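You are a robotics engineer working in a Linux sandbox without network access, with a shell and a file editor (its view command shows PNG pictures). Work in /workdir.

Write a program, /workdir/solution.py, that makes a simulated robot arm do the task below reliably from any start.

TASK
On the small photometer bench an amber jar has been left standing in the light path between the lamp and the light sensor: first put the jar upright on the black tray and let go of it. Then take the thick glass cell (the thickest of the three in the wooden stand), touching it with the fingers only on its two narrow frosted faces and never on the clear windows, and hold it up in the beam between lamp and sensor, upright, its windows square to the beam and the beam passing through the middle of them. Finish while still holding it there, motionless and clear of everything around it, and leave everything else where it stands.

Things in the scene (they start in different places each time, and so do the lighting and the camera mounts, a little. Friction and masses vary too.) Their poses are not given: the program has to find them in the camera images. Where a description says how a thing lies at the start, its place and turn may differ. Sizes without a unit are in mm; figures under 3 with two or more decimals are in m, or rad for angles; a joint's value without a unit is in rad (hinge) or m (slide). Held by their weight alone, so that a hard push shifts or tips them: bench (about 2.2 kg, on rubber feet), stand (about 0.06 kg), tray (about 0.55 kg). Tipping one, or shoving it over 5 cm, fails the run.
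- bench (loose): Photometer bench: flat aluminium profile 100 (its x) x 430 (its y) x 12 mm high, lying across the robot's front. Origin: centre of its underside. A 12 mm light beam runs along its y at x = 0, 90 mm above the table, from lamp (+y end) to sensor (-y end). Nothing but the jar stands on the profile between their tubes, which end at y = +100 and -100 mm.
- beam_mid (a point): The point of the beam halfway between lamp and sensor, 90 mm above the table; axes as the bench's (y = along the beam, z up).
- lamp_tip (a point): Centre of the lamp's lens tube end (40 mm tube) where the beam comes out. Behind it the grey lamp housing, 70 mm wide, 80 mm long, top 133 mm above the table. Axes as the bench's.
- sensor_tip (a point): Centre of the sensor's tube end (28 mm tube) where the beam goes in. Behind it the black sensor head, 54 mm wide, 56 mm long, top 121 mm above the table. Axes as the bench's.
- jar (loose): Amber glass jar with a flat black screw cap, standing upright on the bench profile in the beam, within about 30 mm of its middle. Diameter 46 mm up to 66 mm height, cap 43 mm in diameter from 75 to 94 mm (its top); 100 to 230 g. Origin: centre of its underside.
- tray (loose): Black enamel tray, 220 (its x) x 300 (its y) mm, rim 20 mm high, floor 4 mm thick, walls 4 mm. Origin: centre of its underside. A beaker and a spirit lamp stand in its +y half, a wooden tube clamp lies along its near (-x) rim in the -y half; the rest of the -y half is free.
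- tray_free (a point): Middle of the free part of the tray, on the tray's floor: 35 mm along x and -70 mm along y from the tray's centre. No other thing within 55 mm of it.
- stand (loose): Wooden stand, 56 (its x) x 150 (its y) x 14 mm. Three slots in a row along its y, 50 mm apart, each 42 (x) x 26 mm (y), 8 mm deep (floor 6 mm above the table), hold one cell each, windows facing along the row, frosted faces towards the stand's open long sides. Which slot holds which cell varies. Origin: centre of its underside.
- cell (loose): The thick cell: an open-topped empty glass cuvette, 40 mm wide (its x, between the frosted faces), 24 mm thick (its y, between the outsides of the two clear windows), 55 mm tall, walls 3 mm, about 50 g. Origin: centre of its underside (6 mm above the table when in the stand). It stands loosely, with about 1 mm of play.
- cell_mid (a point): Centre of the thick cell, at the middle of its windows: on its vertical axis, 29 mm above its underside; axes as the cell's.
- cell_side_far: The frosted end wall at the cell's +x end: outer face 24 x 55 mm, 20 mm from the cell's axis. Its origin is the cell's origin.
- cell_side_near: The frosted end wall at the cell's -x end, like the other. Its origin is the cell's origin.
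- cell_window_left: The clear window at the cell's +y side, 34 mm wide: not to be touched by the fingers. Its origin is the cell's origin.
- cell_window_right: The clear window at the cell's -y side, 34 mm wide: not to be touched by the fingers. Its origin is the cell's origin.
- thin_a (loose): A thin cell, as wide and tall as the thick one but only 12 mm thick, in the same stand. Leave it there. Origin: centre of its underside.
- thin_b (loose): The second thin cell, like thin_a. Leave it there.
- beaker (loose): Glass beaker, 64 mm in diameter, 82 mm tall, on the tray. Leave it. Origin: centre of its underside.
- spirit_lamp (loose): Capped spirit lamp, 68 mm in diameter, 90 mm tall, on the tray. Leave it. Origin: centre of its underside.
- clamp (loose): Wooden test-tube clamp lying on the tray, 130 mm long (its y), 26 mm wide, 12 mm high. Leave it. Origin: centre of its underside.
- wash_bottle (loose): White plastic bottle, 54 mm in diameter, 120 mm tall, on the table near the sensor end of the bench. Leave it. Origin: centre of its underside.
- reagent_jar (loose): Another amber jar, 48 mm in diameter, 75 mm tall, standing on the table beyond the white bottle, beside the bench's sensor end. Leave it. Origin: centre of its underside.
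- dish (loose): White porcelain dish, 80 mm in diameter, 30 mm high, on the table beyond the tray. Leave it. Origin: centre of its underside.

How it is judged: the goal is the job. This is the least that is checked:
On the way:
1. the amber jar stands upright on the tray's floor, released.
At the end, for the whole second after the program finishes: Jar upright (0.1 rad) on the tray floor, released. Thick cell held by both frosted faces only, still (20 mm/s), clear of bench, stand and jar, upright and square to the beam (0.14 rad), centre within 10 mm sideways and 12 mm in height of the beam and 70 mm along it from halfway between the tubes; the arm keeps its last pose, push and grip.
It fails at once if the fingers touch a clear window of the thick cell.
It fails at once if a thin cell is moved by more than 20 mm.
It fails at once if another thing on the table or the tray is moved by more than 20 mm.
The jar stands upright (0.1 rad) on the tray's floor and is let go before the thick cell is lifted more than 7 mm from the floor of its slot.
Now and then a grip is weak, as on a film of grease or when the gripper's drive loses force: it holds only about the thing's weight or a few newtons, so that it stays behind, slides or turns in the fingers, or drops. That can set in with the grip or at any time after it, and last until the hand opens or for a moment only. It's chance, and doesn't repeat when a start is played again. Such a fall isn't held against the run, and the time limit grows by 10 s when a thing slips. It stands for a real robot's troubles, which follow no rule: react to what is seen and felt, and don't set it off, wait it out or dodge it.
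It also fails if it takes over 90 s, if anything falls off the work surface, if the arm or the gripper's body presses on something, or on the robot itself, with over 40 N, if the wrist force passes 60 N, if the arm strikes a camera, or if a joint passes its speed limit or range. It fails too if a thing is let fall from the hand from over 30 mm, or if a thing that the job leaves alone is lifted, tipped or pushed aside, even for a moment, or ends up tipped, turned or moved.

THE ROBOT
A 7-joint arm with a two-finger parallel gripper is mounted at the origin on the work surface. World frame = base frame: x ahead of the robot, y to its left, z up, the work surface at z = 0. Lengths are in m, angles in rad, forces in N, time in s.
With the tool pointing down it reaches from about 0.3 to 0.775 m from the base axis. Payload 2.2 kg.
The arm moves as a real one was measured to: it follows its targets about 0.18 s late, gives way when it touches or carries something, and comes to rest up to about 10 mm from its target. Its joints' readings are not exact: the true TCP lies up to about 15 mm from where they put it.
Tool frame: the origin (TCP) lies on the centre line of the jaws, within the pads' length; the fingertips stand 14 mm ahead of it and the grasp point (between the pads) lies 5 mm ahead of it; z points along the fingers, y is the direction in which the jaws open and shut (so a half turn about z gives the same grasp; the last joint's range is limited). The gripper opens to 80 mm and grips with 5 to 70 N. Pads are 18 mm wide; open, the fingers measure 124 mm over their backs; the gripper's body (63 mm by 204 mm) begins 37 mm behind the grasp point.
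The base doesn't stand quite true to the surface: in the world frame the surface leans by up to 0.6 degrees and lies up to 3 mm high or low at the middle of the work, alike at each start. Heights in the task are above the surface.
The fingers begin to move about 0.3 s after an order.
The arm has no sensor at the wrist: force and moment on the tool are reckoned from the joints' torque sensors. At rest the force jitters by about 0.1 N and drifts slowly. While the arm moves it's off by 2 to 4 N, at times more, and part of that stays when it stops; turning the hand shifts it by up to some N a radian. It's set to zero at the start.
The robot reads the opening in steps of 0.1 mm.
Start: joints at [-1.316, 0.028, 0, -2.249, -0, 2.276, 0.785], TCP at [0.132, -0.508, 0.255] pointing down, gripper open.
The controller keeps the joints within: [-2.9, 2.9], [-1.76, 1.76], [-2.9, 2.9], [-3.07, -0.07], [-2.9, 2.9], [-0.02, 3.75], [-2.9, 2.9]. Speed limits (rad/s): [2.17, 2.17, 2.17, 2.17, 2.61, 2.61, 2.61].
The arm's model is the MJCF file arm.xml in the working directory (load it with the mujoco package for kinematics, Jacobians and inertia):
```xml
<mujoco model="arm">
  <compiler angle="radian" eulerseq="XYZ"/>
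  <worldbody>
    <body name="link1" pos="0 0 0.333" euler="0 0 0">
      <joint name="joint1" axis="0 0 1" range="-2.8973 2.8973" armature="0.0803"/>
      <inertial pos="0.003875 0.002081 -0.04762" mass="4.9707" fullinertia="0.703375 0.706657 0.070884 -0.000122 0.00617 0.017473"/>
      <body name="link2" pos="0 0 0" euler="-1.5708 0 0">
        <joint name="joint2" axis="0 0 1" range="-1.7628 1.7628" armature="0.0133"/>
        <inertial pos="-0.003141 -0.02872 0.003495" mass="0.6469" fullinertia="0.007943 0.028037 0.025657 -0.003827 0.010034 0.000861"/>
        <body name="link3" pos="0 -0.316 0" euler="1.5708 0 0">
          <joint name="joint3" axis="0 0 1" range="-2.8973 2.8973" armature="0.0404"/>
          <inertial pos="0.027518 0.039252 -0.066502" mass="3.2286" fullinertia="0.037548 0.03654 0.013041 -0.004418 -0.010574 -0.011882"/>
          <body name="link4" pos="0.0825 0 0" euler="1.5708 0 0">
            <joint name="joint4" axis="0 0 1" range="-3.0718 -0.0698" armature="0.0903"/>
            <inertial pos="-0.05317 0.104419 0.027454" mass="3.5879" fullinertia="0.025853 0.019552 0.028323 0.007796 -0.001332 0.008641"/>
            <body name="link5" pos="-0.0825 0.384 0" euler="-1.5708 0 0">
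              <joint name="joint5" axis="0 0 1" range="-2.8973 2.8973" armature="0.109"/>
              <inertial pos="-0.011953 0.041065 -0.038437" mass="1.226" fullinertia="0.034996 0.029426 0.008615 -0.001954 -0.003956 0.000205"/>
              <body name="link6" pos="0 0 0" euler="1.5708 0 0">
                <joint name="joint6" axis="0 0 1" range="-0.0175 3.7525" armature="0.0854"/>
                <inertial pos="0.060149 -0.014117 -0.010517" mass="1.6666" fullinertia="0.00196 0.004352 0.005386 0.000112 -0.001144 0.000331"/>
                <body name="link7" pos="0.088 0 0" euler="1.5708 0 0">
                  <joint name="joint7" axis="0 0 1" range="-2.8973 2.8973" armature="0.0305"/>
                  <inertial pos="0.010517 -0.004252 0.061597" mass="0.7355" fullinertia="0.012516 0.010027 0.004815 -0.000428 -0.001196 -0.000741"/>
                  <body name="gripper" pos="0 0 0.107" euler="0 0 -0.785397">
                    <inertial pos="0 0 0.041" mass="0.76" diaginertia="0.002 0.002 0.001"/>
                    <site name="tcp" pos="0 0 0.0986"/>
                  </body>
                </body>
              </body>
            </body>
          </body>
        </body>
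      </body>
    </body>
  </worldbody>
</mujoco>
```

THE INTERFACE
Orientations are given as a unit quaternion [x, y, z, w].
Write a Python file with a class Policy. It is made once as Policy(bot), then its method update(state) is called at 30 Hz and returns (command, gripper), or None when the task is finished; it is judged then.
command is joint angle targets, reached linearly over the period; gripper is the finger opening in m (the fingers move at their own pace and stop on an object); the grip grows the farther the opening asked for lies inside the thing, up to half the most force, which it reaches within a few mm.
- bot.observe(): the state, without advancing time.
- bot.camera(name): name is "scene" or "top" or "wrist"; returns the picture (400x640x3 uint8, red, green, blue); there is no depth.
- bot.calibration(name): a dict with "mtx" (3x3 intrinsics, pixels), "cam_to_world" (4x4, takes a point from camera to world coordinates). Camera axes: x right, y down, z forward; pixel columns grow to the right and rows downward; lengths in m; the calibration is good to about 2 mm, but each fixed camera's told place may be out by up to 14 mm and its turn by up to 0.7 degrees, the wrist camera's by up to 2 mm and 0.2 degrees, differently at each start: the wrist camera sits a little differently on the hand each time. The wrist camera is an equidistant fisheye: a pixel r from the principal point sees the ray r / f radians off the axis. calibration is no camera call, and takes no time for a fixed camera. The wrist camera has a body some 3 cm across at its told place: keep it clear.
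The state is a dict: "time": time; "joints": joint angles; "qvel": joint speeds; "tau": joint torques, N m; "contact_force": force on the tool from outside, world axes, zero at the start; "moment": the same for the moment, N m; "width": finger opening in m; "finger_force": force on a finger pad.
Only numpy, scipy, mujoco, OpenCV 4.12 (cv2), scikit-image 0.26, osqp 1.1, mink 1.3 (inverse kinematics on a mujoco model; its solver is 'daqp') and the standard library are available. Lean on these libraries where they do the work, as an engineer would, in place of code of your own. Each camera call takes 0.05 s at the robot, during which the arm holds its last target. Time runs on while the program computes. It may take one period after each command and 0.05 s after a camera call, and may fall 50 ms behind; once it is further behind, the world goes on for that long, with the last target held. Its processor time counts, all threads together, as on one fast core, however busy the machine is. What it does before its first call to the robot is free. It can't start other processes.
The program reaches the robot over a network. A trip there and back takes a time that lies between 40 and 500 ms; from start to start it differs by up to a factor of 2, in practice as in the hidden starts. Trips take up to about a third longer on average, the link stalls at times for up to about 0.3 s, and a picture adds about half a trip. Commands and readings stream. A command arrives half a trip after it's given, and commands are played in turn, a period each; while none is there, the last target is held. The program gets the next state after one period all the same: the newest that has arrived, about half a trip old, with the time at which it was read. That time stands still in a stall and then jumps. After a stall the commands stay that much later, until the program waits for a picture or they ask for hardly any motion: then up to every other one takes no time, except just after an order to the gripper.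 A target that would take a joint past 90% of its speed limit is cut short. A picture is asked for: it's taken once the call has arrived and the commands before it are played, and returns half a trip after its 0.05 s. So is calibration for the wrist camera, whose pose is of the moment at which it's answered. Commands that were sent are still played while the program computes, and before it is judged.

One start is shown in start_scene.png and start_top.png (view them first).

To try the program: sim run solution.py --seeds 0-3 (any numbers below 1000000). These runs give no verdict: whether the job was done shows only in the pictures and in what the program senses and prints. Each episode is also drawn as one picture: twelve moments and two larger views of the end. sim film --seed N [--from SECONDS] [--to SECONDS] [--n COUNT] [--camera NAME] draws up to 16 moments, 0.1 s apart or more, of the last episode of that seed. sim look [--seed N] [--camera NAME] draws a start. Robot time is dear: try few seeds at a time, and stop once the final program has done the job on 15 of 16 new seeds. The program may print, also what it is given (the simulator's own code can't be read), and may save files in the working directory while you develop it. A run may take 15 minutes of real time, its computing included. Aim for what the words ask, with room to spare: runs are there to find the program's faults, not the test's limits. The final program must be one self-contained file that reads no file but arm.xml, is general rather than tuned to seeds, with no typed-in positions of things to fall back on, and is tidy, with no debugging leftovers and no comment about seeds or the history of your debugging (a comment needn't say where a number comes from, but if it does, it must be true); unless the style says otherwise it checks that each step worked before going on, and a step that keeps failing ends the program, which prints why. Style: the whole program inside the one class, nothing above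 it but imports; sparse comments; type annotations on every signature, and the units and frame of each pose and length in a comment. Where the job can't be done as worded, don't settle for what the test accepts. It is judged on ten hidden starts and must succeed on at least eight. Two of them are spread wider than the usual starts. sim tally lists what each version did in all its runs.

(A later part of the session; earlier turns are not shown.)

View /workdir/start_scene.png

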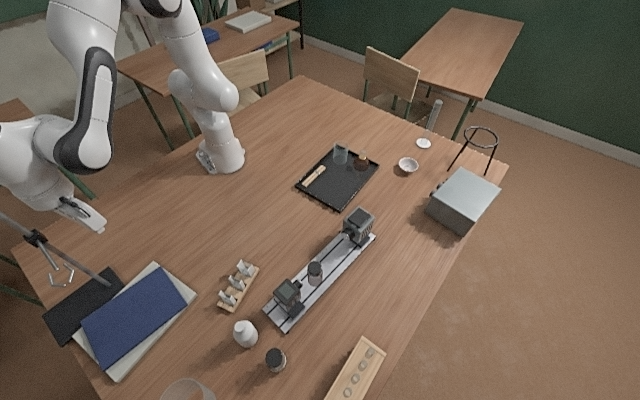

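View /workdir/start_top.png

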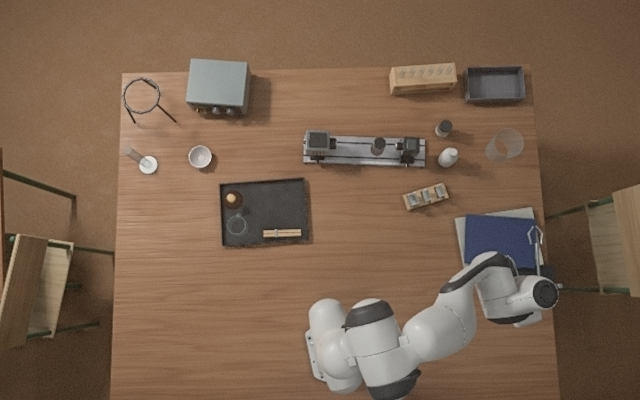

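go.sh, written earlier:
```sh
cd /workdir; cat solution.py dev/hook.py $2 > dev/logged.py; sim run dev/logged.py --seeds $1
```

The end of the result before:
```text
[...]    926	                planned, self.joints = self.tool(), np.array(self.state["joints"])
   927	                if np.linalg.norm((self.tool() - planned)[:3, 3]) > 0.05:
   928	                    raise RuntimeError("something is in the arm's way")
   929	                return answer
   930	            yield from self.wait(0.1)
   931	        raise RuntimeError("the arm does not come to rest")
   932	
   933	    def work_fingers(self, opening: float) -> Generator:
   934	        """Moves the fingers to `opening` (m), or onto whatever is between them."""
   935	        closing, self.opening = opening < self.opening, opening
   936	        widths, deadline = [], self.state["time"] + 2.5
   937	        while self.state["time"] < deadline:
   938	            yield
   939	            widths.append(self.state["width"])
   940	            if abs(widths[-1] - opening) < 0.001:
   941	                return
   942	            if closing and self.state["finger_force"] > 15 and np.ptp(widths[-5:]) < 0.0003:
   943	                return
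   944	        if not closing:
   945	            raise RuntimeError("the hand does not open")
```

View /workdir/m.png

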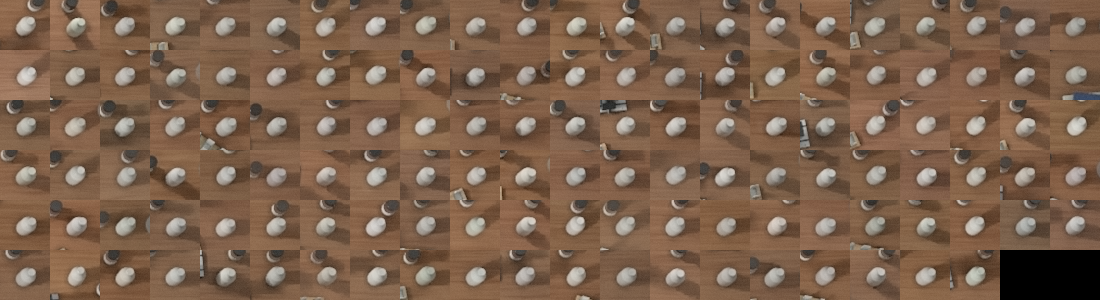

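```bash
cd /workdir && sed -n 1,330p solution.py
```

```bash
cd /workdir && sed -n 331,650p solution.py
```

```bash
cd /workdir && sed -n 651,960p solution.py; cat dev/go.sh dev/hook.py
```

```text
from collections.abc import Generator, Sequence
from itertools import product
from types import SimpleNamespace
from typing import Any

import cv2
import mink
import mujoco
import numpy as np
from scipy.ndimage import gaussian_filter1d
from scipy.optimize import least_squares
from scipy.spatial.transform import Rotation, Slerp


class Policy:
    """Moves the jar from the bench to the tray, then holds the thick cell in the beam.

    Lengths are in m, angles in rad, times in s. A pose is a 4x4 matrix into the world frame (the
    base frame as the joint readings give it) unless its comment names another frame. A thing's own
    frame has its origin in the centre of its underside. A box is (centre, size) in the frame named.
    A model is a list of convex parts (corners in the thing's frame, colour that sets the part off),
    of which the later ones hide the earlier ones.
    """

    RATE = 30
    TRIES = 4
    FAST, CARRY, SLOW = 0.35, 0.28, 0.06  # m/s
    JOINT_SPEED = 1.7  # rad/s
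    CRUISE, SWING = 0.19, 0.25  # m, world z of the tool when it travels upright, and when it swings round

    # Doubt of a pose in its own frame: x, y, z (m) and the turns about them (rad).
    LOOSE = (0.01, 0.01, 0.01, 0.015, 0.015, 0.05)
    UPRIGHT = (0.004, 0.004, 0.004, 1e-4, 1e-4, 0.03)
    LYING = (0.004, 0.003, 0.004, 0.04, 0.08, 1e-4)
    NEAR = (0.002, 0.002, 0.001, 0.004, 0.004, 0.002)
    IN_HAND = (0.002, 0.004, 0.003, 0.06, 0.04, 0.005)

    # m, each in the thing's own frame
    BENCH = (0.100, 0.430, 0.012)
    TRAY = (0.220, 0.300, 0.020)
    STAND = (0.056, 0.150, 0.014)
    CELL = (0.040, 0.024, 0.055)
    THIN, WALL, CELL_MID = 0.012, 0.003, 0.029
    SLOTS = ((0, -0.05, 0.006), (0, 0, 0.006), (0, 0.05, 0.006))
    TRAY_FREE = (0.035, -0.070, 0.004)
    BEAM = (0, -0.015, 0.090)
    BENCH_FITTINGS = (((0, 0.166, 0.0665), (0.070, 0.080, 0.133)), ((0, 0.113, 0.055), (0.040, 0.026, 0.110)),
                      ((0, -0.148, 0.0605), (0.054, 0.056, 0.121)), ((0, -0.110, 0.052), (0.028, 0.020, 0.104)))
    TRAY_GLASSWARE = ((0, 0.080, 0.047), (0.220, 0.140, 0.094))
    STAND_WITH_CELLS = ((0, 0, 0.031), (0.056, 0.150, 0.061))
    BOTTLE = ((0, 0, 0.060), (0.058, 0.058, 0.120))

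    # m, tool frame
    GRASP_POINT, OPEN = 0.005, 0.080
    HAND = (((0, 0, -0.072), (0.046, 0.204, 0.080)), ((0, 0, -0.072), (0.063, 0.100, 0.080)),  # ends, middle
            ((0.076, 0.006, -0.078), (0.030, 0.030, 0.030)), ((0, 0, -0.009), (0.022, 0.110, 0.046)))  # camera, jaws

    # Weights on log red, green and blue that are higher on a part than around it.
    PALE, WOOD, WHITE, GLASS = (-3, 3, 0), (-2, 3, 0), (0, 0, 1), (-2, 0, 2)
    DARK, BLACK, AMBER = (-1, 0, 0), (-2, 0, 1.5), (1.2, 0, -1.7)

    # The arm's response, fitted to its motion: SI units, per joint and at the flange in world axes.
    JOINT_STIFFNESS = np.diag([40, 30, 50, 25, 35, 25, 10])
    JOINT_DAMPING = np.diag([6.3, 5.9, 6.8, 5.5, 3.5, 2.5, 1.5])
    FLANGE_STIFFNESS = np.diag([400, 400, 400, 15, 15, 15])
    FLANGE_DAMPING = np.diag([37, 37, 37, 2, 2, 2])
    FRICTION = np.array([0.80, 1.20, 0.72, 1.26, 1.01, 0.46, 0.53])
    TORQUE_BIAS = np.array([-0.15, -0.18, -0.05, 0.0, 0.02, -0.02, -0.14])

    def __init__(self, bot: Any) -> None:
        self.arm = mujoco.MjModel.from_xml_path("arm.xml")
        self.data = mujoco.MjData(self.arm)
        self.solver = mink.Configuration(self.arm)
        self.reach_task = mink.FrameTask("tcp", "site", position_cost=1.0, orientation_cost=1.0)
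        self.elbow_task = mink.PostureTask(self.arm, cost=[0, 0, 0.05, 0, 0, 0, 0])
        self.elbow_task.set_target(np.zeros(7))
        self.limits = [mink.ConfigurationLimit(self.arm)]
        self.tubes = [(self.cylinder(radius, *ends)[:, [0, 2, 1]] + (0, 0, self.BEAM[2]), colour) for radius, ends, colour
                      in ((0.020, (0.103, 0.126), self.DARK), (0.014, (-0.105, -0.100), self.WHITE))]
        self.profile = self.slab(self.BENCH, self.PALE)
        # Lengths in m, in the thing's frame; weight in N. The jaws may close on it `play` off centre, and are
        # sent to `squeeze`, which keeps them off the cell's windows should it slide out. `carry` is the height
        # of its underside over the table on the way, at which the fingers clear it should it fall.
        # `bulk` is the model for wide searches; `models` suit different light, each with the trust put in it.
        jar_model = [(self.cylinder(0.0228, 0.001, 0.066), self.AMBER), (self.cylinder(0.0212, 0.075, 0.092), self.BLACK)]
        glass = self.slab(self.CELL, self.GLASS)
        self.jar = SimpleNamespace(
            name="jar", width=0.046, depth=0.046, height=0.094, grasp=0.066, lying_grasp=0.083, squeeze=0.036,
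            play=0.002, carry=0.060, weight=1.6, spread=(*self.UPRIGHT[:5], 1e-4), bulk=jar_model,
            models=[(jar_model, 1.0)])
        self.cell = SimpleNamespace(
            name="cell", width=0.040, depth=0.024, height=0.055, grasp=0.040, lying_grasp=0.040, squeeze=0.035,
            play=0.0007, carry=0.074, weight=0.5, spread=self.UPRIGHT, bulk=glass,
            models=[(self.wall_edges(), 1.0), (self.frosted_walls(self.CELL[1], (0, 0, 0)), 0.9), (glass, 0.65)])
        self.hand_points = np.concatenate([self.lattice(*box, count) for box, count in zip(self.HAND, (10, 3, 2, 3))])
        self.least_width = self.least_force = -np.inf  # m and N below which the grip has slipped
        self.put_away: list = []  # (pose, box) of the jar once it is on the tray
        self.payload = 0.0  # N
        self.opening = self.OPEN
        self.bot = bot
        self.state = bot.observe()
        self.command = self.joints = np.array(self.state["joints"])
        self.job = self.run()

    def update(self, state: dict) -> tuple[np.ndarray, float] | None:
        self.state = state
        if self.payload and not self.slipping():
            self.last_held = self.tool(state["joints"]) @ self.grip
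        try:
            next(self.job)
        except StopIteration:
            return None
        except RuntimeError as reason:
            print(f"Stopped at {state['time']:.1f} s: {reason}")
            return None
        return self.command, self.opening

    # The job

    def run(self) -> Generator:
        yield from self.survey()
        yield from self.clear_jar()
        yield from self.present_cell()
        print(f"Done at {self.state['time']:.1f} s: the jar is on the tray and the thick cell is in the beam.")

    def survey(self) -> Generator:
        """Finds stand, tray and bench from above, then measures each with the wrist camera."""
        calibration = self.bot.calibration("wrist")
        self.lens = np.array(calibration["mtx"])
        self.mount = np.linalg.inv(self.tool()) @ calibration["cam_to_world"]  # camera in the tool frame
        rough = self.find_layout(self.top_view())

        start, lookout = self.tool(), self.hand_over(rough["stand"] @ self.pose((0, -0.045, 0)), 0.175)
        away = self.pose((*(0.3 * (lookout - start)[:2, 3]), 0.02)) @ start
        half_turned = self.pose(0.3 * away[:3, 3] + 0.7 * lookout[:3, 3] + (0, 0, 0.02), (np.pi, 0, 0))
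        self.opening = 0.0
        yield from self.move([away, half_turned, lookout], self.FAST)
        view = yield from self.wrist_view()
        self.centre_camera(view)
        self.opening = self.OPEN
        self.stand = self.measure("stand", view, self.stand_model(), rough["stand"], 0.06)
        stand_view = yield from self.choose_cell(view)

        offset = self.pose((*(self.stand - rough["stand"])[:2, 3], 0))  # the top camera's error, world frame
        self.bottle = offset @ rough["bottle"]
        yield from self.fly(self.hand_over(offset @ rough["tray"] @ self.pose((0, -0.01, 0)), 0.26))
        view = yield from self.wrist_view()
        self.tray = self.measure("tray", view, self.slab(self.TRAY, self.PALE), offset @ rough["tray"], 0.04)
        self.stand = self.fit(stand_view, self.stand_model(self.slot), self.standing(self.stand), self.UPRIGHT, (4, 2))
        self.cell.pose = self.stand @ self.pose(self.SLOTS[self.slot])

        guess = self.standing(offset @ rough["bench"])
        yield from self.fly(self.hand_over(guess, 0.23))
        view = yield from self.wrist_view()
        bench = self.search(view, self.profile, guess, (0.04, 0), 0.002, np.linspace(-0.08, 0.08, 9), (-0.012, 0, 0.012))
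        bench = self.fit(view, self.profile, bench, (0.01, 1e-4, 0.01, 1e-4, 1e-4, 0.05))
        bench = self.search(view, self.tubes, bench, (0, 0.04), 0.001)
        self.bench = self.fit(view, self.profile + self.tubes, bench, self.UPRIGHT, (4, 2))
        if self.support(view, self.profile, self.bench) < 0.4 or self.support(view, self.tubes, self.bench) < 0.25:
            raise RuntimeError("the wrist camera does not show the bench")
        guess = self.bench @ self.pose((0, 0, self.BENCH[2]))
        self.jar.pose = self.search(view, self.jar.bulk, guess, (0.035, 0.05), 0.002)

    def measure(self, name: str, view: SimpleNamespace, model: list, guess: np.ndarray, span: float) -> np.ndarray:
        """Pose of a piece of furniture that stands within `span` (m) of `guess`."""
        pose = self.search(view, model, guess, (span, span), 0.003, (-0.05, 0, 0.05), (-0.012, 0, 0.012))
        pose = self.fit(view, model, pose, self.LOOSE)
        if self.support(view, model, pose) < 0.4:
            raise RuntimeError(f"the wrist camera does not show the {name}")
        return pose

    def choose_cell(self, view: SimpleNamespace) -> Generator:
        """Finds the slot whose cell's walls are bright on top beyond a thin cell's ends; returns the view used."""
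        half_width = (self.CELL[0] - self.WALL) / 2
        tops = np.array([np.add(slot, (x, y, self.CELL[2])) for slot in self.SLOTS  # stand's frame
                         for x in (-half_width, half_width) for y in (-0.009, 0, 0.009)])
        for _ in range(3):
            blue = self.sample(view.log[..., 2], self.project(view, self.apply(self.stand, tops))[None]).reshape(3, 2, 3)
            dimming = (blue[..., 1] - blue.min(2)).mean(1)
            self.slot, second, _ = np.argsort(dimming)
            if dimming[self.slot] < 0.2 < dimming[second] - dimming[self.slot] and self.in_sight(
                    view, self.apply(self.stand, tops)).all():
                return view
            yield from self.move([self.hand_over(self.stand @ self.pose((0, -0.04, 0)), 0.165)], self.FAST)
            view = yield from self.wrist_view()
            guess = self.pose(self.stand[:3, 3], (0, 0, self.yaw(self.stand)))
            self.stand = self.measure("stand", view, self.stand_model(), guess, 0.02)
        raise RuntimeError("cannot tell the thick cell from the thin ones")

    def clear_jar(self) -> Generator:
        jar, spot = self.jar, self.tray @ self.pose(self.TRAY_FREE)
        for _ in range(self.TRIES):
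            if not ((yield from self.take(jar)) and (yield from self.carry(jar, spot))
                    and self.still_held(jar, (yield from self.wrist_view())) and (yield from self.set_down(jar, spot))):
                yield from self.give_way(jar)
            yield from self.let_go(jar)
            yield from self.see_standing(jar)
            if self.footing(jar.pose[:3, 3], jar.width / 2 - 0.003)[0] == "tray":
                self.put_away = [(jar.pose, ((0, 0, jar.height / 2), (jar.width, jar.depth, jar.height)))]
                return
        raise RuntimeError("the jar keeps slipping")

    def present_cell(self) -> Generator:
        cell = self.cell
        for _ in range(self.TRIES):
            if ((yield from self.take(cell)) and (yield from self.carry(cell, self.beam_pose()))
                    and (yield from self.hold_in_beam())):
                return
            yield from self.give_way(cell)
            yield from self.let_go(cell)
            yield from self.see_standing(cell)
        raise RuntimeError("the cell keeps slipping")

    def beam_pose(self) -> np.ndarray:
        """The cell's pose when the beam passes through the middle of its windows."""
        return self.bench @ self.pose(self.BEAM) @ self.pose((0, 0, -self.CELL_MID))

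    def hold_in_beam(self) -> Generator:
        """Corrects the hold until two pictures in a row show it right; returns False on a slip."""
        confirmed, grip = False, self.grip
        for _ in range(6):
            if not confirmed and not (yield from self.move([self.beam_pose() @ np.linalg.inv(grip)], self.SLOW)):
                return False
            view = yield from self.wrist_view()
            if not self.still_held(self.cell, view):
                return False
            grip = np.linalg.solve(view.tool, self.cell.pose)
            self.bench = self.fit(view, self.profile, self.bench, (0.004, 1e-4, 0.004, 1e-4, 1e-4, 0.01))
            if self.support(view, self.profile, self.bench) < 0.4:
                raise RuntimeError("the wrist camera has lost the bench")
            error = np.linalg.solve(self.beam_pose(), self.cell.pose)  # the cell in its goal's frame
            turn = Rotation.from_matrix(error[:3, :3]).magnitude()
            right = (abs(error[:3, 3]) < (0.003, 0.01, 0.003)).all() and turn < 0.04
            if right and confirmed:
                return True
            confirmed = right
            yield from self.wait(0.3 * confirmed)
        raise RuntimeError("the cell does not come to rest in the beam")

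    # Handling

    def take(self, thing: SimpleNamespace) -> Generator:
        """Picks up a standing thing; returns whether it is held squarely."""
        tilt = self.choose_tilt(thing)
        self.opening = min(self.OPEN, thing.width + 0.026 + 0.03 * abs(tilt[1]))
        hold = self.hand_over(np.eye(4), thing.grasp, tilt)
        hover = thing.height - thing.grasp + 0.026
        yield from self.fly(self.raised(thing.pose @ hold, hover))
        held = yield from self.pick(thing, hold, hover, thing.spread)
        # A hand that leans far sideways holds by its pads' edges only: the thing has to be gripped afresh.
        self.edge_grip = abs(tilt[1]) > 0.07
        return held and not self.edge_grip

    def pick(self, thing: SimpleNamespace, hold: np.ndarray, hover: float, spread: Sequence[float]) -> Generator:
        """From `hover` (m) above `hold` (the tool in the thing's frame): grips; returns whether the thing comes along."""
        for attempt in range(5):
            view = yield from self.wrist_view()
            if attempt == 0:
                support, thing.pose = self.locate(view, thing, thing.pose, spread, span=0.008)
            else:
                support, thing.pose = self.locate(view, thing, thing.pose, np.minimum(spread, self.NEAR))
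            if support < 0.35:
                raise RuntimeError(f"the {thing.name} is not where it was seen")
            grasp = thing.pose @ hold
            error = np.linalg.solve(grasp, view.tool)  # the tool in its goal's frame
            allowed = np.array([0.002, thing.play, 0.003]) * (1 + attempt / 4)
            if (abs(error[:3, 3]) < allowed).all() and abs(self.yaw(error)) < 0.02:
                break
            yield from self.move([self.raised(grasp, hover), grasp] if attempt == 0 else [grasp], self.SLOW)
        else:
            raise RuntimeError(f"the hand does not centre on the {thing.name}")

        yield from self.work_fingers(thing.squeeze)
        self.least_width, self.least_force = max(self.state["width"] - 0.001, thing.squeeze + 0.002), 20
        self.grip = np.linalg.solve(view.tool, thing.pose)  # the thing in the tool frame
        self.last_held = thing.pose
        if self.slipping():
            return False
        self.payload = thing.weight
        return ((yield from self.move([self.raised(view.tool, 0.016)], self.SLOW))
                and self.still_held(thing, (yield from self.wrist_view())))

    def choose_tilt(self, thing: SimpleNamespace) -> tuple[float, float]:
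        """Tilts of the hand about the thing's x and y that clear the tall things; about x the pads stay flat."""
        options = sorted(product(np.arange(-3, 4) * 0.15, np.arange(-6, 7) * 0.06), key=self.tilt_cost)
        best, most_room = None, 0.0
        for tilt in options:
            room = self.hand_room(self.hand_over(thing.pose, thing.grasp, tilt))
            if room > 0.005:
                return tilt
            if room > most_room:
                best, most_room = tilt, room
        if best is None:
            raise RuntimeError(f"no room for the hand at the {thing.name}")
        return best

    @staticmethod
    def tilt_cost(tilt: tuple[float, float]) -> float:
        return abs(tilt[0]) + 8 * abs(tilt[1])

    def slipping(self) -> bool:
        return self.state["width"] < self.least_width or self.state["finger_force"] < self.least_force

    def still_held(self, thing: SimpleNamespace, view: SimpleNamespace) -> bool:
        """Measures the held thing's pose; returns whether it still sits in the fingers as gripped."""
        expected = view.tool @ self.grip
        pivot = self.apply(np.linalg.inv(self.grip), np.array([0, 0, self.GRASP_POINT]))  # thing's frame
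        slides = np.arange(pivot[2] - thing.height - 0.010, 0.003, 0.001)
        support, pose = self.locate(view, thing, expected, self.IN_HAND)
        thing.pose = pose if support > 0.35 else expected
        if support < 0.7:
            to_beat = max(0.62, support + 0.15)
            for turn in [(a, 0, 0) for a in (0, -0.2, 0.2, -0.4, 0.4)] + [(0, a, 0) for a in (-0.1, 0.1, -0.2, 0.2)]:
                guess = expected @ self.pose(pivot, turn) @ self.pose(-pivot)
                support, pose = self.locate(view, thing, guess, self.IN_HAND, lifts=slides)
                if support > to_beat:
                    to_beat, thing.pose = support, pose
                if support > 0.75:
                    break
        change = np.linalg.solve(expected, thing.pose)
        shift = np.linalg.norm(self.apply(change, pivot) - pivot)
        return not self.slipping() and shift < 0.004 and change[2, 2] > np.cos(0.07)

    def carry(self, thing: SimpleNamespace, goal: np.ndarray) -> Generator:
        """Takes the held thing to above `goal`; returns False on a slip."""
        here = self.tool() @ self.grip
        route = self.choose_route(thing, here, goal)
        height = 0.15 if route is None else thing.carry
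        if route is None:
            route = np.array([here[:3, 3], goal[:3, 3]])
```

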